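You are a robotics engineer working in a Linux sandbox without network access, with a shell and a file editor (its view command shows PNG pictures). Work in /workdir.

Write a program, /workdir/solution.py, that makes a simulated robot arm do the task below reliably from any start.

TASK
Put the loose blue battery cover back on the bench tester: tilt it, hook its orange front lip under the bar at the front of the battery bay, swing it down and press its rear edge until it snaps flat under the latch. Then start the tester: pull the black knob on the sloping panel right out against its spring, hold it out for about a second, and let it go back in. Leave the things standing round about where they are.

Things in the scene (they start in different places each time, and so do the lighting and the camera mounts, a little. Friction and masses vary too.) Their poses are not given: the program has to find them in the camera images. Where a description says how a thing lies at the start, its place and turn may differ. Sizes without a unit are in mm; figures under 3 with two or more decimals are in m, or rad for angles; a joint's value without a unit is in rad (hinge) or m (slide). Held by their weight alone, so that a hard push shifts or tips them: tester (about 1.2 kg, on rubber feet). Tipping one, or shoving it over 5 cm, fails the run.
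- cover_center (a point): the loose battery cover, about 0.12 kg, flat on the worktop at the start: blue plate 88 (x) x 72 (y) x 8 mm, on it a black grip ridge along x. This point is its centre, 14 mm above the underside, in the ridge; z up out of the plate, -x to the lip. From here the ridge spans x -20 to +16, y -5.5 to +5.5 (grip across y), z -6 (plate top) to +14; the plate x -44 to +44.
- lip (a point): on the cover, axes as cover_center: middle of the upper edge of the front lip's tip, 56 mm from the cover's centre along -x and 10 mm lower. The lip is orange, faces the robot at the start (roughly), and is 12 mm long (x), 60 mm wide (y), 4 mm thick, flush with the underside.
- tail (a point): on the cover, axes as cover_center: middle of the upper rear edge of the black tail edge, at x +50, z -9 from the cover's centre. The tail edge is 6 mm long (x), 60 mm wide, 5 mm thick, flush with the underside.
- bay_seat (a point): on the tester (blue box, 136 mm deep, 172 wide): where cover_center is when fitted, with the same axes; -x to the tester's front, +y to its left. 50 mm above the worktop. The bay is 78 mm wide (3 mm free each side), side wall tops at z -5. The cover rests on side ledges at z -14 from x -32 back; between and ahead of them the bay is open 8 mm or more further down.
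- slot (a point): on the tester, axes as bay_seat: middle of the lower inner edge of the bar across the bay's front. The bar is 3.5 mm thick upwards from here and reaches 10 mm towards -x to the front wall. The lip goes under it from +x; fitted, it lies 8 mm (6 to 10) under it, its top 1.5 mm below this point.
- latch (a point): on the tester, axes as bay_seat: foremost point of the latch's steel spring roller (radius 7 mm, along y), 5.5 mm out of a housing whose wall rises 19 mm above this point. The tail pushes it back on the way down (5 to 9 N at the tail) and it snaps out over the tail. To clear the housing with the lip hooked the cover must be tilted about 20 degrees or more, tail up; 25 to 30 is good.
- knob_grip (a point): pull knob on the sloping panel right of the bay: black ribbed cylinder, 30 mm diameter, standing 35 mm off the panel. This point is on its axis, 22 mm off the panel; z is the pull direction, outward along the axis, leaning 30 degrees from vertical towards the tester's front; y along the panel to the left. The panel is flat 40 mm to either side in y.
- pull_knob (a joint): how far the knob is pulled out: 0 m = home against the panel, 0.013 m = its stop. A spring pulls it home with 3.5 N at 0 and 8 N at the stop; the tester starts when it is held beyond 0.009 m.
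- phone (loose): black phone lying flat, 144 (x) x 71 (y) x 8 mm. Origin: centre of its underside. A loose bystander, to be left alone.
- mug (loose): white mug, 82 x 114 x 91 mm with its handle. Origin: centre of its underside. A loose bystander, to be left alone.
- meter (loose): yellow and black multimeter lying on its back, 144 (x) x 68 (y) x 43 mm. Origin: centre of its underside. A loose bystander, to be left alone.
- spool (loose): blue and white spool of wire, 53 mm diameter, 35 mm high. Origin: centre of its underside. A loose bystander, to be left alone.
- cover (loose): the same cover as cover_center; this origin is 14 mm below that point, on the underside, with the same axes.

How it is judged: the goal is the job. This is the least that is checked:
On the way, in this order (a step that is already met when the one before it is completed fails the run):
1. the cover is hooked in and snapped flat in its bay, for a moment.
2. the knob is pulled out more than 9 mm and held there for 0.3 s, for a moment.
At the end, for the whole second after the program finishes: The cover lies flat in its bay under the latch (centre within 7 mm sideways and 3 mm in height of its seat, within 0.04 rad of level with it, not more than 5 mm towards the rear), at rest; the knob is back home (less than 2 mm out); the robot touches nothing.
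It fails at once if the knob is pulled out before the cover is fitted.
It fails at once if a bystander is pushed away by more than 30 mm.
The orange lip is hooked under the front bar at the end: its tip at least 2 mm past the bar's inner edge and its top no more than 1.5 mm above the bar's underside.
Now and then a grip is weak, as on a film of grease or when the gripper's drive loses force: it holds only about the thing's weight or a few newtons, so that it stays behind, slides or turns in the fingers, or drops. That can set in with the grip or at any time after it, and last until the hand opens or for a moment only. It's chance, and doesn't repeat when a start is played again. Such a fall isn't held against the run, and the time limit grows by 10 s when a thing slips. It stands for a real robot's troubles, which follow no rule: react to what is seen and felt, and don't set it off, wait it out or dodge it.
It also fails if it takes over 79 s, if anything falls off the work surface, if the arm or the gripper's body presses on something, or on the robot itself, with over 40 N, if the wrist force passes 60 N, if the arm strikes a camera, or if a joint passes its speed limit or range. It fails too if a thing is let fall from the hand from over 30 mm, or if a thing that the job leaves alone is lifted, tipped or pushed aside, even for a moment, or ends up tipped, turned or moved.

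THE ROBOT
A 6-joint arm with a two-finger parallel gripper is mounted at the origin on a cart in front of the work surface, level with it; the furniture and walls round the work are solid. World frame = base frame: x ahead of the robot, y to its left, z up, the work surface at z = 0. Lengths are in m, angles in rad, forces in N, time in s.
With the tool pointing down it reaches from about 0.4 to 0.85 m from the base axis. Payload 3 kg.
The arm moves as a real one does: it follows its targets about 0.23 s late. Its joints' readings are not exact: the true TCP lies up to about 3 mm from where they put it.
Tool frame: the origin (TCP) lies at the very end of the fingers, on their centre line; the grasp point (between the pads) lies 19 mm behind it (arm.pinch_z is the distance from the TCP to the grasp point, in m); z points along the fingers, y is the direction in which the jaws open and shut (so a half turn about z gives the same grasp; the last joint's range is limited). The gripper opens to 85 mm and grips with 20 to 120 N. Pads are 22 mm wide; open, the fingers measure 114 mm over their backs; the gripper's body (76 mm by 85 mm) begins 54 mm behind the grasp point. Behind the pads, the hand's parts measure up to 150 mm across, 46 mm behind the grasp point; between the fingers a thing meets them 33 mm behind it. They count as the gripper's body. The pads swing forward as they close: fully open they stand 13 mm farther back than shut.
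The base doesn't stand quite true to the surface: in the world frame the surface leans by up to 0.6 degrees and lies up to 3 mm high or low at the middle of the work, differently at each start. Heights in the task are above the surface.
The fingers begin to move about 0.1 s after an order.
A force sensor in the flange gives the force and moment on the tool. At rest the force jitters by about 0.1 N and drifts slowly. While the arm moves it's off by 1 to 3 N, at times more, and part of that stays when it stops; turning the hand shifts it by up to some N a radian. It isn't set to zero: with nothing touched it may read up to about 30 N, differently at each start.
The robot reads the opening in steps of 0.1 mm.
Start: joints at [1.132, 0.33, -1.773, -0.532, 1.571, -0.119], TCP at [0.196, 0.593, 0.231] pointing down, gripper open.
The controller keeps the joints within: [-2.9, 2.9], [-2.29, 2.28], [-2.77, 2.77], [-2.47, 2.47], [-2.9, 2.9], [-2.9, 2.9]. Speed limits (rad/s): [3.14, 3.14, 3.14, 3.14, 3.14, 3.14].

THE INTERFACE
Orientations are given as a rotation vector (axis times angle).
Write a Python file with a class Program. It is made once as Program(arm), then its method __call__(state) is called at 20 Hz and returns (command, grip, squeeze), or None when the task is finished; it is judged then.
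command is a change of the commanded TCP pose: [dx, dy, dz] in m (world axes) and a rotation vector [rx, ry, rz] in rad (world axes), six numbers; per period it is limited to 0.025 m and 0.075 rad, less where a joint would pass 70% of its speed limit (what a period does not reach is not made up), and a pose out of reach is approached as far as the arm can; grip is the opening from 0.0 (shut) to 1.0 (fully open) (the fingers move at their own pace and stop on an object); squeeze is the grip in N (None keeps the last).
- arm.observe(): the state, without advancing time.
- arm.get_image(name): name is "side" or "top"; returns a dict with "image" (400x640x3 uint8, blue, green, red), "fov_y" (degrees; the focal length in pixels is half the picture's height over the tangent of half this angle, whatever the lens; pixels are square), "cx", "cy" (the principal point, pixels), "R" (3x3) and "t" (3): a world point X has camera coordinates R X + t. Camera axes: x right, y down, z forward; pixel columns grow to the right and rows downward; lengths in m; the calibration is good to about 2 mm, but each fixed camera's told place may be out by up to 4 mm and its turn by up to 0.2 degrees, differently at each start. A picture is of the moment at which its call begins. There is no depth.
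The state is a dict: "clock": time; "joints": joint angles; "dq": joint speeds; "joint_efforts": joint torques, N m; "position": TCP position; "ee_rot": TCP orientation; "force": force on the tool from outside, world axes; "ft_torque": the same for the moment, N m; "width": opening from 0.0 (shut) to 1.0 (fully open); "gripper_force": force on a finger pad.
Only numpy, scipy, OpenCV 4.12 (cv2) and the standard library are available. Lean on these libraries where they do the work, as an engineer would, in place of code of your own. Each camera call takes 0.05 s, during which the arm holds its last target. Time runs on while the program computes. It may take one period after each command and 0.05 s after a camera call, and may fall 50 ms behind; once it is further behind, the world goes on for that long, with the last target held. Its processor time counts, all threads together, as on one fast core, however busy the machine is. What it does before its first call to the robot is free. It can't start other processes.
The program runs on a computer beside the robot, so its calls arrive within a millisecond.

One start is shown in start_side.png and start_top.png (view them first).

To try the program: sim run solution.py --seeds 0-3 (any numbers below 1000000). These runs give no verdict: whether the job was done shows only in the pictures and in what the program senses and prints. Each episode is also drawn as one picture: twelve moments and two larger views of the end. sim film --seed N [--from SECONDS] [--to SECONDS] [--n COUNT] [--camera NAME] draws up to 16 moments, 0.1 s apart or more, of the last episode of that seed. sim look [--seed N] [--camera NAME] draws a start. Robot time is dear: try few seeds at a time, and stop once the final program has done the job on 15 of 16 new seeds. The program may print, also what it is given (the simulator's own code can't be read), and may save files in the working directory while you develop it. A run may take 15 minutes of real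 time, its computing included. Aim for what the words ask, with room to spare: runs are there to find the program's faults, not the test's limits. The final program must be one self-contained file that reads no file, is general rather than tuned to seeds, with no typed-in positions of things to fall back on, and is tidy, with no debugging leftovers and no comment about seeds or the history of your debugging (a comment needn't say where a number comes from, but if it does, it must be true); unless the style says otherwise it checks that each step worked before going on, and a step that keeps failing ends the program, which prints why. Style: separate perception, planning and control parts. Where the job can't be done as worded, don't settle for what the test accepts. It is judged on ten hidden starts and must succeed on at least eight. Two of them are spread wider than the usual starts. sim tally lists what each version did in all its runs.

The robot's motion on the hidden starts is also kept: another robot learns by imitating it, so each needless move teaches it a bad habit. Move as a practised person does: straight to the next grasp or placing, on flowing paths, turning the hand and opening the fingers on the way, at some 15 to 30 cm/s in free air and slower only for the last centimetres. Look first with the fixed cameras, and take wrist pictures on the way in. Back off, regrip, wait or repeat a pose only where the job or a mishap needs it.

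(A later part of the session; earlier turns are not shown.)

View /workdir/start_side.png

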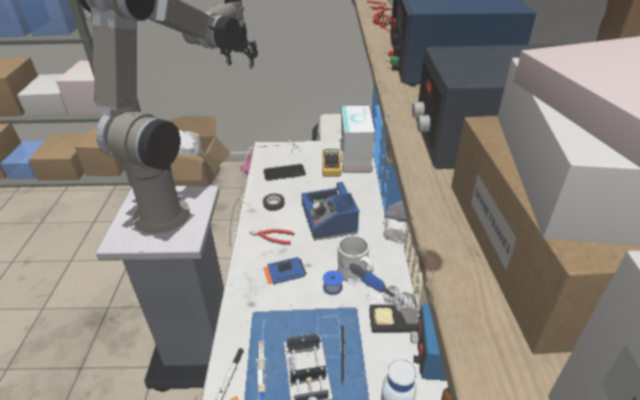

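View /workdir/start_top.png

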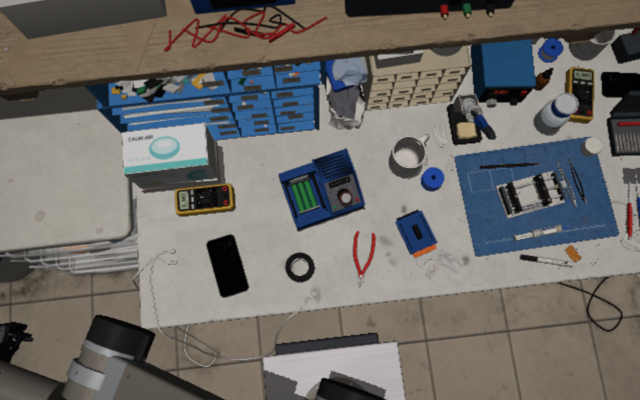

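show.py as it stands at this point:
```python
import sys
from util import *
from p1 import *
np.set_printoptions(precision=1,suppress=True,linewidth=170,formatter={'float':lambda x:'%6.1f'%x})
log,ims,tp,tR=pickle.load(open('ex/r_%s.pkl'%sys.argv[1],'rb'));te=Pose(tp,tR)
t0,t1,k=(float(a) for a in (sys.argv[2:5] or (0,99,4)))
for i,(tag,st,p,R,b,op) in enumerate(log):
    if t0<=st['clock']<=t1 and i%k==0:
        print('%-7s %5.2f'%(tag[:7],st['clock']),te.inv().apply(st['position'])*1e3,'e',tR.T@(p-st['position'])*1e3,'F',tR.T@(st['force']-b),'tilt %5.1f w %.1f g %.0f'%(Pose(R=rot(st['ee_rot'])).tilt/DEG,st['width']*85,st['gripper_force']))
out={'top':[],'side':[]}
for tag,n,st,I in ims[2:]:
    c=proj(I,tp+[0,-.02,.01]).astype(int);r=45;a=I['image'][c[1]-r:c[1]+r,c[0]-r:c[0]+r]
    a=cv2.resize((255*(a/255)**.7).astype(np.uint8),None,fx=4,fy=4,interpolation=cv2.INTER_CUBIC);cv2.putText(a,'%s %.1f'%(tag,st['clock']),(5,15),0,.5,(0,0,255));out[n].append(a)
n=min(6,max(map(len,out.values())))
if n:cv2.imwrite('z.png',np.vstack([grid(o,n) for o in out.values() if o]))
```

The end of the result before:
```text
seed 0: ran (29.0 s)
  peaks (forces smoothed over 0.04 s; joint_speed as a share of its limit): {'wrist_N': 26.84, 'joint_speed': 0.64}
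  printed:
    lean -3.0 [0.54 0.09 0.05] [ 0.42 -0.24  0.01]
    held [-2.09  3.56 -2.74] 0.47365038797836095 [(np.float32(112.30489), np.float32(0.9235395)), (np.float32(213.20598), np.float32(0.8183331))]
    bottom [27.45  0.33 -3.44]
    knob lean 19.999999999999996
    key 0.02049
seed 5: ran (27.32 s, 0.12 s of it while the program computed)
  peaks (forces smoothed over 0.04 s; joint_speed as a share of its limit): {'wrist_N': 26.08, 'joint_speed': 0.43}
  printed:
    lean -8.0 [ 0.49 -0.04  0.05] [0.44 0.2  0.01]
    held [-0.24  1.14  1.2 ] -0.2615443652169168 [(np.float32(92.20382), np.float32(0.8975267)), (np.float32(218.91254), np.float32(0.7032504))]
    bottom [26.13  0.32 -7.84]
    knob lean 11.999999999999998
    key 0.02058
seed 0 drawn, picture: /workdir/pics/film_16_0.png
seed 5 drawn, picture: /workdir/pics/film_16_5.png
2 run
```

```bash
cd /workdir; python3 show.py 0.02058 8 27 3; cp z.png z1.png;  python3 show.py 0.02049 9 29 3
```

View /workdir/z.png

View /workdir/z1.png

View /workdir/pics/film_16_5.png

```text
hook     8.12 [  -7.7   -0.6   19.4] e [  -0.6   -0.4   -5.1] F [  -0.7    0.2   -0.2] tilt  17.8 w 9.0 g 61
hook     8.28 [ -11.7   -0.6   13.2] e [   5.4   -0.4   -2.1] F [  -0.5    0.4   -0.2] tilt  14.3 w 9.0 g 61
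hook     8.43 [ -10.2   -2.8    9.3] e [   5.0    1.9   -0.1] F [  -0.3   -0.2   -0.9] tilt  10.1 w 9.0 g 61
hook     8.57 [  -8.6   -3.1    6.8] e [   3.5    2.1    2.4] F [   0.1    1.3    4.1] tilt   6.3 w 9.0 g 62
hook     8.72 [  -8.2   -3.1    6.2] e [   3.1    2.2    2.9] F [   0.6    0.1    3.0] tilt   4.5 w 9.0 g 62
hook     8.88 [  -7.6   -2.7    6.7] e [   2.4    1.7    2.4] F [   0.4   -0.2    0.0] tilt   3.9 w 9.0 g 61
release  9.12 [  -5.7   -1.1    8.9] e [   0.6    0.1    0.2] F [   0.5    0.8   -0.2] tilt   3.9 w 9.0 g 61
release  9.28 [  -5.2   -0.8    9.5] e [   0.1   -0.2   -0.4] F [   0.6   -0.0    1.4] tilt   3.9 w 23.9 g 0
release  9.53 [  -5.0   -0.7    9.7] e [   3.0   -0.3    0.2] F [  -0.3   -0.5    0.1] tilt   3.9 w 24.0 g 0
release  9.68 [  -3.9   -0.7    9.9] e [  12.4   -0.3    2.5] F [  -0.6    0.0   -0.5] tilt   3.8 w 24.0 g 0
release  9.82 [   1.9   -0.8   11.1] e [  18.0   -0.3    4.1] F [  -1.4    0.0   -0.8] tilt   3.1 w 24.0 g 0
release  9.97 [  11.6   -0.8   13.2] e [  14.2   -0.2    3.4] F [  -0.3    0.0   -0.4] tilt   1.9 w 24.0 g 0
press   10.12 [  20.4   -0.8   15.5] e [   5.6   -0.2    1.1] F [  -0.0   -0.3   -0.8] tilt   0.8 w 24.0 g 0
press   10.28 [  24.4   -0.8   16.7] e [   1.6   -0.2   -0.7] F [  -0.2   -0.4   -1.3] tilt   0.3 w 24.0 g 0
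press   10.43 [  25.6   -0.8   16.8] e [   0.4   -0.2   -1.4] F [  -0.3    0.2   -0.9] tilt   0.1 w 24.0 g 0
press   10.57 [  26.2   -0.9   17.1] e [  -0.3   -0.2   -2.3] F [  -0.3    0.0   -1.2] tilt   0.2 w 24.0 g 0
press   10.72 [  26.4   -0.9   17.2] e [  -0.4   -0.2   -3.0] F [  -0.2   -0.2   -0.8] tilt   0.2 w 24.0 g 0
press   10.88 [  26.4   -0.9   17.1] e [  -0.4   -0.2   -3.5] F [  -0.2   -0.4   -0.7] tilt   0.2 w 24.0 g 0
press   11.03 [  25.5   -0.8   14.8] e [   0.5   -0.3   -1.8] F [  -0.1   -0.1   -0.2] tilt  -0.1 w 24.0 g 0
press   11.18 [  25.8   -0.8   14.1] e [   0.1   -0.3   -1.7] F [   0.1   -0.2   -0.8] tilt  -0.0 w 24.0 g 0
press   11.32 [  26.0   -0.8   13.4] e [  -0.0   -0.2   -1.7] F [   0.7   -0.3   -0.6] tilt   0.0 w 24.0 g 0
press   11.47 [  26.2   -0.8   12.9] e [  -0.2   -0.2   -1.7] F [  -0.2    0.1   -0.4] tilt   0.1 w 24.0 g 0
press   11.62 [  26.3   -0.8   12.3] e [  -0.3   -0.2   -1.7] F [   0.1    0.1   -0.4] tilt   0.1 w 24.0 g 0
press   11.78 [  26.4   -0.9   11.8] e [  -0.4   -0.2   -1.8] F [  -0.6   -0.3   -0.4] tilt   0.1 w 24.0 g 0
press   11.93 [  26.4   -0.9   11.2] e [  -0.4   -0.2   -1.8] F [  -0.2    0.0   -0.5] tilt   0.1 w 24.0 g 0
press   12.07 [  26.5   -0.9   10.6] e [  -0.5   -0.2   -1.9] F [  -0.2    0.1   -0.5] tilt   0.1 w 24.0 g 0
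press   12.22 [  26.5   -0.9   10.1] e [  -0.5   -0.2   -1.9] F [   0.4    0.2   -0.2] tilt   0.1 w 24.0 g 0
press   12.38 [  26.6   -0.9    9.5] e [  -0.6   -0.2   -1.9] F [  -0.4   -0.3   -0.5] tilt   0.1 w 24.0 g 0
press   12.53 [  26.6   -0.9    8.9] e [  -0.6   -0.2   -2.0] F [  -0.2   -0.5   -0.6] tilt   0.1 w 24.0 g 0
press   12.68 [  26.7   -0.9    8.3] e [  -0.7   -0.2   -2.0] F [  -0.2   -0.7    0.0] tilt   0.1 w 24.0 g 0
press   12.82 [  26.7   -0.9    7.8] e [  -0.7   -0.2   -2.0] F [  -0.6   -0.4    0.1] tilt   0.1 w 24.0 g 0
press   12.97 [  26.7   -0.9    7.2] e [  -0.7   -0.2   -2.0] F [   0.1   -0.2   -0.0] tilt   0.1 w 24.0 g 0
press   13.12 [  26.8   -0.9    6.6] e [  -0.8   -0.1   -2.0] F [  -0.4   -0.5   -0.7] tilt   0.1 w 24.0 g 0
press   13.28 [  26.8   -0.9    6.0] e [  -0.8   -0.1   -2.0] F [   0.3   -0.9   -0.5] tilt   0.1 w 24.0 g 0
press   13.43 [  26.8   -0.9    5.4] e [  -0.8   -0.1   -2.1] F [   0.2   -0.9   -0.8] tilt   0.1 w 24.0 g 0
press   13.57 [  26.8   -0.9    4.9] e [  -0.8   -0.1   -2.1] F [  -0.2   -0.6   -0.9] tilt   0.1 w 24.0 g 0
press   13.72 [  26.4   -0.9    4.0] e [  -0.4   -0.2   -1.8] F [   0.0   -0.4   -0.6] tilt   0.1 w 24.0 g 0
press   13.88 [  26.3   -0.8    3.4] e [  -0.3   -0.2   -1.8] F [   0.9   -0.6    1.8] tilt   0.1 w 24.0 g 1
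press   14.03 [  26.3   -0.8    2.8] e [  -0.3   -0.2   -1.9] F [   2.0   -0.3    2.8] tilt   0.1 w 24.0 g 1
press   14.18 [  26.3   -0.8    2.2] e [  -0.3   -0.2   -1.8] F [   1.6    0.3    2.1] tilt   0.1 w 24.0 g 1
press   14.32 [  26.2   -0.8    1.5] e [  -0.2   -0.2   -1.7] F [   1.5   -0.3    1.1] tilt   0.1 w 24.0 g 1
press   14.47 [  26.2   -0.8    0.8] e [  -0.2   -0.2   -1.6] F [   0.7   -0.6    0.5] tilt   0.1 w 24.0 g 0
press   14.62 [  26.2   -0.8    0.2] e [  -0.2   -0.2   -1.7] F [   0.7    0.3    0.3] tilt   0.1 w 24.0 g 0
press   14.78 [  26.2   -0.8   -0.3] e [  -0.2   -0.2   -1.7] F [   0.2   -0.7    1.0] tilt   0.1 w 24.0 g 0
press   14.93 [  26.2   -0.8   -0.9] e [  -0.2   -0.2   -1.7] F [   0.4   -0.6    1.5] tilt   0.1 w 24.0 g 0
press   15.07 [  25.6   -0.8   -1.9] e [   0.4   -0.3   -1.3] F [   0.4   -0.4    1.3] tilt   0.0 w 24.0 g 0
press   15.22 [  25.6   -0.8   -2.5] e [   0.4   -0.3   -1.4] F [  -0.1   -0.5    1.2] tilt   0.0 w 24.0 g 0
press   15.38 [  25.6   -0.8   -3.1] e [   0.4   -0.3   -1.3] F [   0.1   -0.2   -0.4] tilt   0.0 w 24.0 g 0
press   15.53 [  25.6   -0.8   -3.7] e [   0.4   -0.3   -1.3] F [  -0.4   -0.1   -0.4] tilt   0.0 w 24.0 g 0
press   15.68 [  25.6   -0.8   -4.3] e [   0.4   -0.3   -1.3] F [  -0.0   -0.6   -0.2] tilt   0.0 w 24.0 g 0
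press   15.82 [  25.6   -0.8   -4.9] e [   0.4   -0.3   -1.3] F [  -0.0   -0.2   -0.2] tilt   0.0 w 24.0 g 0
press   15.97 [  25.6   -0.8   -5.5] e [   0.4   -0.3   -1.3] F [  -0.1   -0.4    0.1] tilt   0.0 w 24.0 g 0
press   16.12 [  25.6   -0.8   -6.1] e [   0.4   -0.3   -1.3] F [  -0.2   -0.2    0.0] tilt   0.0 w 24.0 g 0
press   16.27 [  25.6   -0.8   -6.7] e [   0.4   -0.3   -1.3] F [   0.3   -0.5   -0.6] tilt   0.0 w 24.0 g 0
press   16.43 [  25.5   -0.8   -7.3] e [   0.5   -0.3   -1.3] F [   0.6   -0.7   -0.6] tilt   0.0 w 24.0 g 0
press   16.57 [  25.7   -0.8   -7.7] e [   0.3   -0.3   -1.6] F [  -0.6   -0.1    6.0] tilt   0.1 w 24.0 g 3
press   16.73 [  26.0   -0.8   -7.8] e [  -0.0   -0.2   -2.0] F [  -2.9    0.1   13.8] tilt   0.1 w 24.0 g 7
press   16.88 [  26.3   -0.8   -7.9] e [  -0.3   -0.2   -1.9] F [  -5.2   -0.3   21.5] tilt   0.2 w 24.0 g 10
press   17.02 [  26.5   -0.9   -8.0] e [  -0.5   -0.2   -1.9] F [  -6.0   -0.4   25.0] tilt   0.3 w 24.0 g 12
leave   17.18 [  26.6   -0.9   -8.0] e [  -0.6   -0.2    2.8] F [  -6.5   -0.2   25.8] tilt   0.3 w 24.0 g 13
leave   17.32 [  26.6   -0.9   -7.8] e [  -0.6   -0.2   19.0] F [  -4.5   -0.5   14.9] tilt   0.3 w 24.0 g 8
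leave   17.48 [  25.3   -0.7   -1.6] e [   0.7   -0.3   30.7] F [  -0.3    0.1   -1.9] tilt  -0.1 w 24.0 g 0
leave   17.62 [  24.5   -0.6   13.1] e [   1.4   -0.4   34.1] F [   0.0   -1.0   -1.0] tilt  -0.2 w 24.0 g 0
leave   17.77 [  24.5   -0.6   30.0] e [   1.5   -0.4   32.0] F [   0.2   -0.1   -2.4] tilt  -0.2 w 24.0 g 0
leave   17.93 [  24.7   -0.7   46.6] e [   1.3   -0.4   18.6] F [   0.6   -0.3   -1.2] tilt  -0.2 w 24.0 g 0
leave   18.18 [  25.3   -0.7   61.6] e [  -4.2   -6.4    3.5] F [  -0.7   -0.0   -0.4] tilt  -0.1 w 24.0 g 0
leave   18.32 [  25.5   -0.9   65.1] e [ -21.5  -27.3   -0.2] F [   0.7    1.5   -0.9] tilt   0.3 w 44.6 g 0
leave   18.48 [  16.9  -12.4   65.6] e [ -31.8  -39.2   -0.9] F [   1.5   -0.6   -0.8] tilt   1.9 w 50.0 g 0
leave   18.62 [   2.4  -32.7   66.6] e [ -35.8  -41.8   -2.1] F [  -0.8    0.2   -0.8] tilt   4.8 w 50.0 g 0
leave   18.77 [ -14.3  -55.5   67.9] e [ -28.8  -31.1   -3.4] F [   0.1    0.0   -0.2] tilt   8.1 w 50.0 g 0
leave   18.93 [ -29.5  -74.2   67.7] e [ -14.1  -12.9   -3.5] F [  -1.0   -0.0   -0.2] tilt  10.6 w 50.0 g 0
leave   19.18 [ -39.5  -84.7   67.7] e [  -3.1   -2.4   -7.8] F [  -1.2    0.5    0.2] tilt  12.1 w 50.0 g 0
leave   19.32 [ -41.4  -86.2   64.5] e [   0.7   -1.0  -13.3] F [  -0.4    0.1   -0.2] tilt  12.1 w 50.0 g 0
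leave   19.48 [ -41.5  -86.7   57.9] e [   2.6   -0.5  -15.5] F [  -0.3   -0.5    0.5] tilt  12.1 w 50.0 g 0
leave   19.62 [ -42.0  -86.4   48.7] e [   5.0   -0.7  -15.0] F [  -0.3    0.9   -0.3] tilt  11.8 w 50.0 g 0
leave   19.77 [ -42.1  -86.4   39.2] e [   6.9   -0.7  -14.2] F [  -0.0    0.2    0.1] tilt  11.6 w 50.0 g 0
leave   19.93 [ -40.3  -87.1   30.7] e [   6.1   -0.1  -10.1] F [  -0.6   -0.7    0.2] tilt  11.6 w 50.0 g 0
leave   20.07 [ -37.8  -88.0   24.3] e [   3.6    0.9   -3.9] F [  -2.1   -0.3    0.0] tilt  11.8 w 50.0 g 0
leave   20.23 [ -35.9  -88.7   21.7] e [   1.7    1.6   -1.3] F [  -1.1   -0.5    0.1] tilt  11.9 w 50.0 g 0
grip    20.38 [ -34.9  -88.0   21.1] e [   0.7    0.8   -0.7] F [  -0.2    0.0    0.0] tilt  12.0 w 50.0 g 0
grip    20.62 [ -34.3  -87.1   21.0] e [   0.1   -0.1   -0.6] F [   0.5   -0.6   -0.3] tilt  12.1 w 44.1 g 0
grip    20.77 [ -33.9  -87.0   21.4] e [  -0.3   -0.1   -1.0] F [  -2.9   -0.3    6.2] tilt  12.1 w 28.5 g 40
grip    20.93 [ -33.9  -87.0   21.4] e [  -0.3   -0.2   -1.0] F [  -3.2   -0.2    6.1] tilt  12.1 w 28.5 g 40
pull    21.07 [ -33.9  -87.0   21.4] e [  -1.0   -0.2    0.1] F [  -3.0   -0.5    5.9] tilt  12.1 w 28.5 g 40
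pull    21.23 [ -33.9  -87.0   21.4] e [  -1.7   -0.1    1.4] F [  -2.8   -0.4    6.1] tilt  12.1 w 28.5 g 40
pull    21.38 [ -33.9  -87.0   21.4] e [  -2.5   -0.2    2.7] F [  -3.0   -0.2    6.3] tilt  12.1 w 28.5 g 40
pull    21.52 [ -33.2  -87.2   23.3] e [  -3.9    0.1    2.1] F [  -0.7    0.1   -7.0] tilt  12.3 w 28.4 g 40
pull    21.68 [ -34.9  -86.7   24.9] e [  -3.0   -0.5    1.8] F [   0.1   -1.8   -6.7] tilt  12.2 w 28.4 g 40
pull    21.82 [ -36.2  -86.2   26.3] e [  -2.4   -1.0    1.6] F [   1.4   -1.5   -7.4] tilt  12.1 w 28.4 g 40
pull    21.98 [ -37.3  -85.8   27.7] e [  -2.0   -1.4    1.6] F [   1.4   -1.5   -7.5] tilt  12.1 w 28.4 g 40
pull    22.12 [ -38.2  -85.5   28.9] e [  -1.9   -1.6    1.7] F [   1.5   -0.7   -8.3] tilt  12.1 w 28.4 g 40
pull    22.27 [ -39.1  -86.0   30.2] e [  -1.7   -1.2    1.7] F [   2.5    1.6   -8.2] tilt  12.1 w 28.4 g 40
pull    22.43 [ -40.0  -86.4   31.4] e [  -1.2   -0.7    1.1] F [   2.9    0.9   -7.9] tilt  12.1 w 28.4 g 40
pull    22.57 [ -40.7  -86.7   32.5] e [  -0.5   -0.5    0.1] F [   1.9    0.8   -9.1] tilt  12.1 w 28.4 g 40
pull    22.73 [ -41.0  -86.7   32.9] e [  -0.2   -0.4   -0.4] F [   2.1    1.2   -8.9] tilt  12.1 w 28.4 g 40
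pull    22.88 [ -41.1  -86.8   33.0] e [  -0.1   -0.4   -0.5] F [   1.9    1.2   -9.1] tilt  12.1 w 28.4 g 40
pull    23.02 [ -41.1  -86.8   33.1] e [  -0.1   -0.4   -0.5] F [   2.0    1.3   -9.1] tilt  12.1 w 28.4 g 40
pull    23.18 [ -41.1  -86.8   33.1] e [  -0.1   -0.4   -0.6] F [   2.0    1.2   -9.3] tilt  12.1 w 28.4 g 40
pull    23.32 [ -41.1  -86.8   33.1] e [  -0.1   -0.4   -0.6] F [   2.1    1.2   -9.6] tilt  12.1 w 28.4 g 40
back    23.48 [ -41.1  -86.8   33.1] e [  -0.1   -0.4   -0.6] F [   1.8    1.1   -9.1] tilt  12.1 w 28.4 g 40
back    23.62 [ -41.1  -86.8   33.1] e [   0.8   -0.4   -2.2] F [   2.3    1.1   -9.4] tilt  12.1 w 28.4 g 40
back    23.77 [ -41.1  -86.8   33.1] e [   2.7   -0.4   -5.4] F [   2.0    1.0   -9.3] tilt  12.1 w 28.4 g 40
back    23.93 [ -42.3  -86.3   29.9] e [   5.8   -0.8   -5.5] F [   1.9    0.3   -7.6] tilt  11.7 w 28.4 g 40
back    24.07 [ -39.8  -87.2   27.0] e [   5.0    0.1   -5.6] F [  -0.1    1.3   -6.7] tilt  11.9 w 28.4 g 40
back    24.23 [ -37.3  -88.2   24.0] e [   3.0    1.0   -3.6] F [  -1.6    2.7   -6.0] tilt  12.0 w 28.4 g 40
back    24.38 [ -35.5  -88.4   22.0] e [   1.3    1.2   -1.6] F [  -4.3    0.3   -3.7] tilt  12.0 w 28.4 g 41
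back    24.52 [ -34.5  -88.0   21.5] e [   0.3    0.9   -1.1] F [  -5.9   -1.5    1.0] tilt  12.1 w 28.4 g 41
back    24.68 [ -34.2  -87.9   21.5] e [   0.0    0.8   -1.1] F [  -7.0   -2.0    3.5] tilt  12.1 w 28.4 g 41
back    24.82 [ -33.9  -87.8   21.5] e [  -0.3    0.6   -1.0] F [   0.4    0.0   -0.7] tilt  12.1 w 41.6 g 0
back    24.98 [ -33.8  -87.4   21.4] e [  -0.7    0.3    0.7] F [   0.3   -0.4   -0.8] tilt  12.1 w 50.0 g 0
back    25.12 [ -33.8  -87.3   21.4] e [  -3.5    0.2   13.7] F [   0.6   -0.3   -0.6] tilt  12.1 w 50.0 g 0
back    25.27 [ -32.6  -87.8   27.8] e [  -8.5    0.6   24.8] F [   0.5   -0.5   -1.0] tilt  12.4 w 50.0 g 0
back    25.43 [ -34.5  -87.1   41.6] e [ -10.2   -0.1   28.4] F [   0.8    0.7   -0.9] tilt  12.4 w 50.0 g 0
back    25.57 [ -37.5  -86.0   58.1] e [  -9.2   -1.2   20.7] F [   0.7    0.7   -0.4] tilt  12.4 w 50.0 g 0
back    25.73 [ -40.2  -85.0   72.1] e [  -6.5   -2.2    7.0] F [   0.8    0.6   -0.3] tilt  12.4 w 50.0 g 0
back    25.88 [ -42.8  -85.1   78.0] e [  -3.9   -2.0    1.1] F [   0.7    0.2   -0.3] tilt  12.3 w 50.0 g 0
back    26.02 [ -45.0  -86.3   79.4] e [  -1.7   -0.8   -0.3] F [   0.9    0.0   -0.8] tilt  12.2 w 50.0 g 0
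hook     9.05 [   2.3   -1.5   37.1] e [  -1.7   -2.1   -9.0] F [  -0.2   -0.2   -0.8] tilt  22.8 w 9.1 g 62
hook     9.20 [   1.2   -2.1   32.2] e [  -3.6   -1.5   -6.9] F [   0.6    0.1   -0.1] tilt  22.8 w 9.1 g 62
hook     9.35 [   0.5   -2.7   29.0] e [  -7.1   -1.0   -5.3] F [   1.2    1.0   -0.6] tilt  22.9 w 9.1 g 62
hook     9.50 [  -0.6   -3.0   27.6] e [  -9.6   -0.6   -5.3] F [   0.7    0.8   -0.9] tilt  23.1 w 9.1 g 62
hook     9.65 [  -5.3   -4.5   25.0] e [  -4.1    0.9   -5.3] F [   0.6   -0.5   -0.5] tilt  22.8 w 9.1 g 62
hook     9.80 [  -9.2   -3.5   20.2] e [   2.0   -0.1   -3.5] F [   1.0    0.8   -0.1] tilt  20.9 w 9.1 g 62
hook     9.95 [ -11.8   -3.3   14.7] e [   6.7   -0.3   -1.1] F [   0.2    0.4   -1.0] tilt  17.0 w 9.1 g 62
hook    10.10 [  -9.9   -3.1   11.3] e [   5.6   -0.5    1.3] F [   0.8    0.8   -0.0] tilt  12.9 w 9.1 g 62
hook    10.25 [  -8.5   -3.1    9.6] e [   4.2   -0.5    3.0] F [  -1.2   -0.0    2.7] tilt   9.8 w 9.1 g 62
hook    10.40 [  -8.0   -3.1    9.3] e [   3.7   -0.5    3.3] F [  -4.4    0.5    2.9] tilt   8.4 w 9.1 g 62
release 10.55 [  -6.4   -3.2   10.8] e [   2.1   -0.4    1.8] F [  -2.4    0.9    0.8] tilt   8.2 w 9.1 g 62
release 10.80 [  -4.7   -3.5   12.7] e [   0.4   -0.2   -0.0] F [   0.0    0.4   -0.4] tilt   8.2 w 15.0 g 0
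release 10.95 [  -4.4   -3.5   13.1] e [   0.2   -0.2   -0.4] F [  -0.0   -0.0   -0.3] tilt   8.3 w 24.0 g 0
release 11.20 [  -4.2   -3.4   13.2] e [   5.9   -0.2    1.0] F [  -0.3   -0.1   -0.8] tilt   8.2 w 24.0 g 0
release 11.35 [  -1.9   -3.4   13.6] e [  15.0   -0.3    3.5] F [  -1.2    0.0   -0.7] tilt   7.6 w 24.0 g 0
release 11.50 [   5.7   -3.3   15.1] e [  17.9   -0.4    4.8] F [  -0.4   -0.3   -1.5] tilt   5.7 w 24.0 g 0
release 11.65 [  15.8   -3.2   17.5] e [  10.9   -0.4    3.2] F [   0.8   -0.3   -0.2] tilt   3.1 w 24.0 g 0
press   11.80 [  23.0   -3.4   19.8] e [   3.7   -0.3    0.6] F [   0.9    0.3   -1.1] tilt   1.1 w 24.0 g 0
press   11.95 [  25.7   -3.4   20.7] e [   1.0   -0.2   -0.9] F [   1.2   -0.0   -1.5] tilt   0.4 w 24.0 g 0
press   12.10 [  26.4   -3.4   20.7] e [   0.3   -0.2   -1.5] F [   0.2   -0.6   -1.5] tilt   0.2 w 24.0 g 0
press   12.25 [  26.9   -3.4   20.9] e [  -0.2   -0.3   -2.3] F [  -0.0    0.1   -1.2] tilt   0.2 w 24.0 g 0
press   12.40 [  27.1   -3.3   21.0] e [  -0.4   -0.3   -3.0] F [  -0.6    0.0   -1.0] tilt   0.2 w 24.0 g 0
press   12.55 [  27.1   -3.3   21.0] e [  -0.4   -0.3   -3.6] F [  -0.3   -0.0   -1.0] tilt   0.2 w 24.0 g 0
press   12.70 [  26.5   -3.5   19.4] e [   0.2   -0.2   -2.6] F [   0.3   -0.2   -1.0] tilt   0.0 w 24.0 g 0
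press   12.85 [  26.4   -3.5   18.0] e [   0.3   -0.2   -1.8] F [   0.6    0.0   -0.6] tilt  -0.0 w 24.0 g 0
press   13.00 [  26.7   -3.4   17.3] e [   0.0   -0.2   -1.7] F [   0.9   -0.4   -0.6] tilt   0.0 w 24.0 g 0
press   13.15 [  26.8   -3.4   16.7] e [  -0.1   -0.3   -1.7] F [   1.0   -0.3   -0.6] tilt   0.1 w 24.0 g 0
press   13.30 [  26.9   -3.4   16.2] e [  -0.2   -0.3   -1.8] F [   0.5   -1.1   -1.2] tilt   0.1 w 24.0 g 0
press   13.45 [  27.0   -3.3   15.6] e [  -0.3   -0.3   -1.8] F [  -0.7   -0.3   -0.3] tilt   0.1 w 24.0 g 0
press   13.60 [  27.1   -3.3   15.1] e [  -0.4   -0.3   -1.9] F [  -0.1   -0.5   -0.5] tilt   0.1 w 24.0 g 0
press   13.75 [  27.2   -3.3   14.5] e [  -0.5   -0.3   -1.9] F [   0.4   -0.5   -0.8] tilt   0.1 w 24.0 g 0
press   13.90 [  27.2   -3.3   14.0] e [  -0.5   -0.4   -2.0] F [  -0.1   -0.0   -0.3] tilt   0.1 w 24.0 g 0
press   14.05 [  27.3   -3.3   13.4] e [  -0.6   -0.4   -2.0] F [  -0.4    0.2   -0.6] tilt   0.1 w 24.0 g 0
press   14.20 [  27.3   -3.3   12.8] e [  -0.6   -0.4   -2.0] F [   0.1   -0.0   -0.5] tilt   0.1 w 24.0 g 0
press   14.35 [  27.4   -3.3   12.3] e [  -0.7   -0.4   -2.1] F [   0.1   -0.3   -0.5] tilt   0.1 w 24.0 g 0
press   14.50 [  27.4   -3.3   11.7] e [  -0.7   -0.4   -2.1] F [   0.2   -0.2   -0.3] tilt   0.1 w 24.0 g 0
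press   14.65 [  27.4   -3.2   11.1] e [  -0.7   -0.4   -2.1] F [   0.3   -0.7   -1.0] tilt   0.1 w 24.0 g 0
press   14.80 [  27.5   -3.2   10.6] e [  -0.8   -0.4   -2.2] F [   0.4   -0.5   -0.9] tilt   0.1 w 24.0 g 0
press   14.95 [  27.5   -3.2   10.0] e [  -0.8   -0.4   -2.2] F [   0.4   -0.4   -1.0] tilt   0.2 w 24.0 g 0
press   15.10 [  27.5   -3.2    9.4] e [  -0.8   -0.4   -2.2] F [   0.3   -0.1   -0.3] tilt   0.2 w 24.0 g 0
press   15.25 [  27.0   -3.4    8.5] e [  -0.3   -0.3   -1.9] F [   1.3   -0.3    1.6] tilt   0.1 w 24.0 g 1
press   15.40 [  27.0   -3.3    8.0] e [  -0.4   -0.3   -2.0] F [   1.9   -0.6    2.2] tilt   0.1 w 24.0 g 1
press   15.55 [  27.0   -3.4    7.3] e [  -0.3   -0.3   -1.9] F [   2.4   -1.0    1.5] tilt   0.1 w 24.0 g 1
press   15.70 [  26.7   -3.4    6.4] e [  -0.0   -0.2   -1.6] F [   2.5    0.4    1.4] tilt   0.1 w 24.0 g 1
press   15.85 [  26.6   -3.4    5.7] e [   0.1   -0.2   -1.5] F [   1.2    0.1    0.5] tilt   0.0 w 24.0 g 1
press   16.00 [  26.6   -3.4    5.1] e [   0.1   -0.2   -1.5] F [   1.1    0.5    0.3] tilt   0.0 w 24.0 g 0
press   16.15 [  26.6   -3.4    4.6] e [   0.0   -0.2   -1.5] F [   0.9    0.1   -0.0] tilt   0.1 w 24.0 g 0
press   16.30 [  26.7   -3.4    4.0] e [   0.0   -0.2   -1.6] F [   1.2   -0.3    0.2] tilt   0.1 w 24.0 g 0
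press   16.45 [  26.7   -3.4    3.4] e [  -0.0   -0.2   -1.6] F [   1.0   -0.2    0.2] tilt   0.1 w 24.0 g 0
press   16.60 [  26.7   -3.4    2.8] e [  -0.0   -0.2   -1.6] F [   1.4    0.0    0.5] tilt   0.1 w 24.0 g 0
press   16.75 [  26.7   -3.4    2.2] e [  -0.1   -0.2   -1.6] F [   0.7    0.3    0.1] tilt   0.1 w 24.0 g 0
press   16.90 [  26.7   -3.4    1.6] e [  -0.0   -0.2   -1.6] F [   1.5   -0.1   -0.2] tilt   0.1 w 24.0 g 0
press   17.05 [  26.7   -3.4    1.0] e [   0.0   -0.2   -1.6] F [   0.8   -0.5   -0.3] tilt   0.1 w 24.0 g 0
press   17.20 [  26.7   -3.4    0.4] e [  -0.0   -0.2   -1.6] F [   0.6   -0.5   -0.5] tilt   0.1 w 24.0 g 0
press   17.35 [  26.7   -3.4   -0.2] e [  -0.1   -0.2   -1.6] F [   0.7   -0.6   -0.8] tilt   0.1 w 24.0 g 0
press   17.50 [  26.8   -3.4   -0.7] e [  -0.1   -0.2   -1.6] F [   0.4   -1.6   -1.0] tilt   0.1 w 24.0 g 0
press   17.65 [  26.8   -3.4   -1.3] e [  -0.1   -0.2   -1.7] F [   0.1   -1.3   -2.0] tilt   0.1 w 24.0 g 0
press   17.80 [  26.8   -3.4   -1.9] e [  -0.1   -0.2   -1.6] F [  -0.3   -0.0   -0.9] tilt   0.1 w 24.0 g 0
press   17.95 [  26.8   -3.4   -2.5] e [  -0.1   -0.2   -1.7] F [   0.2    0.0   -0.8] tilt   0.1 w 24.0 g 0
press   18.10 [  26.8   -3.4   -3.1] e [  -0.1   -0.2   -1.6] F [   0.7   -0.2   -0.1] tilt   0.1 w 24.0 g 0
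press   18.25 [  27.0   -3.3   -3.3] e [  -0.3   -0.3   -2.1] F [  -2.4   -1.2    8.3] tilt   0.1 w 24.0 g 4
press   18.40 [  27.3   -3.3   -3.4] e [  -0.7   -0.4   -2.6] F [  -3.3   -1.8   14.9] tilt   0.2 w 24.0 g 8
press   18.55 [  27.6   -3.2   -3.5] e [  -1.0   -0.5   -2.5] F [  -5.1   -1.9   22.0] tilt   0.3 w 24.0 g 11
press   18.70 [  27.8   -3.1   -3.6] e [  -1.1   -0.5   -2.4] F [  -5.8   -2.2   24.6] tilt   0.3 w 24.0 g 13
leave   18.85 [  27.9   -3.1   -3.6] e [  -1.2   -0.5    2.3] F [  -6.4   -2.3   25.4] tilt   0.4 w 24.0 g 13
leave   19.00 [  27.9   -3.1   -3.5] e [  -1.2   -0.5   18.6] F [  -6.0   -2.4   24.2] tilt   0.4 w 24.0 g 13
leave   19.15 [  26.4   -3.5    1.9] e [   0.3   -0.1   31.1] F [   0.7   -0.8   -2.0] tilt  -0.0 w 24.0 g 0
leave   19.30 [  25.5   -3.7   17.1] e [   1.2    0.1   33.9] F [  -0.7   -0.6   -1.6] tilt  -0.1 w 24.0 g 0
leave   19.45 [  23.0   -4.3   32.3] e [   3.7    0.7   33.5] F [   0.3    0.3   -1.0] tilt  -0.4 w 24.0 g 0
leave   19.60 [  22.8   -4.4   48.5] e [   3.9    0.7   20.5] F [   0.7    0.2   -1.7] tilt  -0.4 w 24.0 g 0
leave   19.85 [  25.1   -3.8   65.1] e [  -3.6   -5.7    3.5] F [   0.1   -0.6   -1.7] tilt  -0.1 w 24.0 g 0
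leave   20.00 [  25.6   -5.0   68.7] e [ -21.9  -25.0   -1.5] F [   1.2    1.0   -1.3] tilt   0.4 w 44.6 g 0
leave   20.15 [  17.0  -14.8   68.1] e [ -32.9  -37.8   -2.4] F [   1.9   -0.5    0.0] tilt   3.0 w 50.0 g 0
leave   20.30 [   3.2  -33.3   69.3] e [ -38.5  -41.7   -5.1] F [   0.9    0.9    0.9] tilt   7.8 w 50.0 g 0
leave   20.45 [ -14.5  -54.8   66.3] e [ -32.5  -33.7   -3.0] F [  -0.1    0.6   -0.4] tilt  12.8 w 50.0 g 0
leave   20.60 [ -31.0  -73.7   64.7] e [ -16.9  -15.9   -1.7] F [   0.8   -0.5    0.6] tilt  17.2 w 50.0 g 0
leave   20.85 [ -42.8  -85.6   66.4] e [  -3.6   -4.0   -7.6] F [   0.7   -0.5    1.5] tilt  20.0 w 50.0 g 0
leave   21.00 [ -44.7  -87.7   64.0] e [   1.3   -1.9  -13.6] F [   0.0   -0.1    1.6] tilt  20.2 w 50.0 g 0
leave   21.15 [ -46.4  -88.8   56.3] e [   6.1   -0.7  -14.3] F [   0.8    0.1    1.7] tilt  19.8 w 50.0 g 0
leave   21.30 [ -44.1  -89.2   48.3] e [   6.9   -0.4  -14.7] F [  -1.1    0.6    0.7] tilt  19.8 w 50.0 g 0
leave   21.45 [ -40.2  -89.2   40.4] e [   6.0   -0.4  -15.2] F [  -0.5    0.1    0.8] tilt  19.9 w 50.0 g 0
leave   21.60 [ -36.7  -89.2   32.3] e [   4.1   -0.4  -11.3] F [   0.6   -0.2    1.2] tilt  20.0 w 50.0 g 0
leave   21.75 [ -34.1  -89.2   25.6] e [   1.5   -0.3   -4.7] F [   0.3    1.5    1.0] tilt  20.0 w 50.0 g 0
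leave   21.90 [ -33.0  -89.2   22.6] e [   0.4   -0.3   -1.7] F [   0.2   -0.4    1.5] tilt  20.0 w 50.0 g 0
grip    22.05 [ -32.6  -89.2   21.7] e [  -0.0   -0.3   -0.9] F [  -0.1    0.1    0.1] tilt  20.0 w 50.0 g 0
grip    22.30 [ -32.4  -89.2   21.5] e [  -0.1   -0.3   -0.6] F [   0.1    0.2   -0.4] tilt  20.0 w 44.1 g 0
grip    22.45 [ -32.3  -89.6   21.7] e [  -0.3    0.1   -0.9] F [  -6.4   -2.8    5.0] tilt  20.1 w 28.7 g 40
grip    22.60 [ -32.3  -89.6   21.7] e [  -0.3    0.1   -0.9] F [  -6.4   -2.6    4.8] tilt  20.1 w 28.7 g 40
pull    22.75 [ -32.3  -89.7   21.7] e [  -1.0    0.1    0.2] F [  -6.2   -2.6    4.7] tilt  20.1 w 28.7 g 40
pull    22.90 [ -32.3  -89.6   21.7] e [  -1.7    0.1    1.5] F [  -6.3   -2.8    4.8] tilt  20.1 w 28.7 g 40
pull    23.05 [ -32.3  -89.6   21.7] e [  -2.4    0.1    2.8] F [  -6.5   -2.7    5.1] tilt  20.1 w 28.7 g 40
pull    23.20 [ -32.1  -89.6   22.3] e [  -3.4    0.1    3.6] F [  -2.8   -1.5   -6.7] tilt  20.2 w 28.6 g 40
pull    23.35 [ -33.0  -89.7   25.1] e [  -3.2    0.1    2.1] F [  -0.7    0.4   -7.7] tilt  20.3 w 28.6 g 40
pull    23.50 [ -34.5  -89.8   26.7] e [  -2.5    0.3    1.8] F [   0.3    2.3   -7.9] tilt  20.2 w 28.6 g 40
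pull    23.65 [ -35.5  -89.9   28.1] e [  -2.2    0.4    1.6] F [   1.0    1.0   -8.1] tilt  20.1 w 28.6 g 40
pull    23.80 [ -36.5  -90.1   29.4] e [  -2.0    0.5    1.6] F [   2.0    2.0   -8.7] tilt  20.1 w 28.6 g 40
pull    23.95 [ -37.3  -90.2   30.7] e [  -1.9    0.6    1.7] F [   2.6    2.3   -9.5] tilt  20.1 w 28.6 g 40
pull    24.10 [ -38.1  -90.3   31.9] e [  -1.5    0.7    1.1] F [   2.9    0.7   -9.8] tilt  20.1 w 28.6 g 40
pull    24.25 [ -38.8  -90.4   32.9] e [  -0.8    0.8    0.1] F [   3.4    1.7   -9.3] tilt  20.0 w 28.6 g 40
pull    24.40 [ -39.1  -90.4   33.4] e [  -0.5    0.8   -0.4] F [   3.0    0.3   -9.4] tilt  20.0 w 28.6 g 40
pull    24.55 [ -39.1  -90.4   33.5] e [  -0.5    0.8   -0.5] F [   3.0   -0.5   -9.6] tilt  20.0 w 28.6 g 40
pull    24.70 [ -39.4  -89.7   33.5] e [  -0.2    0.2   -0.5] F [   1.1   -0.8   -9.5] tilt  20.0 w 28.6 g 40
pull    24.85 [ -39.4  -89.5   33.5] e [  -0.2   -0.0   -0.5] F [   1.0   -1.2   -9.4] tilt  20.0 w 28.6 g 40
pull    25.00 [ -39.5  -89.4   33.5] e [  -0.1   -0.1   -0.5] F [   0.8   -1.3   -9.4] tilt  20.0 w 28.6 g 40
back    25.15 [ -39.5  -89.4   33.5] e [  -0.1   -0.1   -0.6] F [   1.1   -1.4   -9.7] tilt  20.0 w 28.6 g 40
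back    25.30 [ -39.5  -89.4   33.5] e [   0.8   -0.2   -2.2] F [   0.8   -1.7   -9.5] tilt  20.0 w 28.6 g 40
back    25.45 [ -39.5  -89.3   33.5] e [   2.7   -0.3   -5.4] F [   1.2   -1.3   -9.6] tilt  20.0 w 28.6 g 40
back    25.60 [ -39.9  -89.3   31.3] e [   5.0   -0.3   -6.4] F [   2.4   -1.8   -8.5] tilt  19.8 w 28.6 g 40
back    25.75 [ -37.6  -89.2   27.6] e [   4.4   -0.4   -5.7] F [  -0.1   -3.0   -6.0] tilt  19.8 w 28.6 g 40
back    25.90 [ -35.3  -88.9   24.6] e [   2.7   -0.7   -3.7] F [  -1.1   -2.4   -6.8] tilt  19.9 w 28.6 g 40
back    26.05 [ -33.7  -88.5   22.4] e [   1.2   -1.1   -1.5] F [  -3.4   -2.7   -3.4] tilt  20.0 w 28.6 g 41
back    26.20 [ -33.0  -88.3   21.8] e [   0.4   -1.3   -1.0] F [  -5.1   -3.0   -1.3] tilt  20.0 w 28.6 g 41
back    26.35 [ -32.7  -88.2   21.8] e [   0.1   -1.3   -0.9] F [  -6.3   -2.9    1.1] tilt  20.1 w 28.6 g 41
back    26.50 [ -32.3  -88.2   21.9] e [  -0.3   -1.4   -1.1] F [   0.0   -0.7   -0.3] tilt  20.1 w 41.8 g 0
back    26.65 [ -32.3  -88.2   22.0] e [  -0.9   -1.4    0.5] F [   0.2   -1.0   -1.0] tilt  20.1 w 50.0 g 0
back    26.80 [ -32.3  -88.2   22.0] e [  -5.4   -1.4   13.0] F [   0.1   -1.1   -1.1] tilt  20.1 w 50.0 g 0
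back    26.95 [ -32.4  -88.2   28.0] e [ -11.5   -1.4   23.9] F [   0.3    0.0   -1.7] tilt  20.4 w 50.0 g 0
back    27.10 [ -36.9  -88.7   40.8] e [ -13.1   -0.8   27.7] F [   2.0    0.5   -1.4] tilt  20.4 w 50.0 g 0
back    27.25 [ -42.0  -89.4   56.7] e [ -11.0   -0.2   20.3] F [   1.0   -0.3   -1.8] tilt  20.4 w 50.0 g 0
back    27.40 [ -46.6  -90.0   70.0] e [  -6.6    0.4    7.2] F [   0.9    0.6   -0.4] tilt  20.4 w 50.0 g 0
back    27.55 [ -49.7  -90.4   75.7] e [  -3.4    0.8    1.6] F [   0.4    0.3   -1.1] tilt  20.2 w 50.0 g 0
back    27.70 [ -51.6  -89.8   77.3] e [  -1.6    0.2   -0.1] F [   0.7   -0.2   -1.3] tilt  20.1 w 50.0 g 0
```

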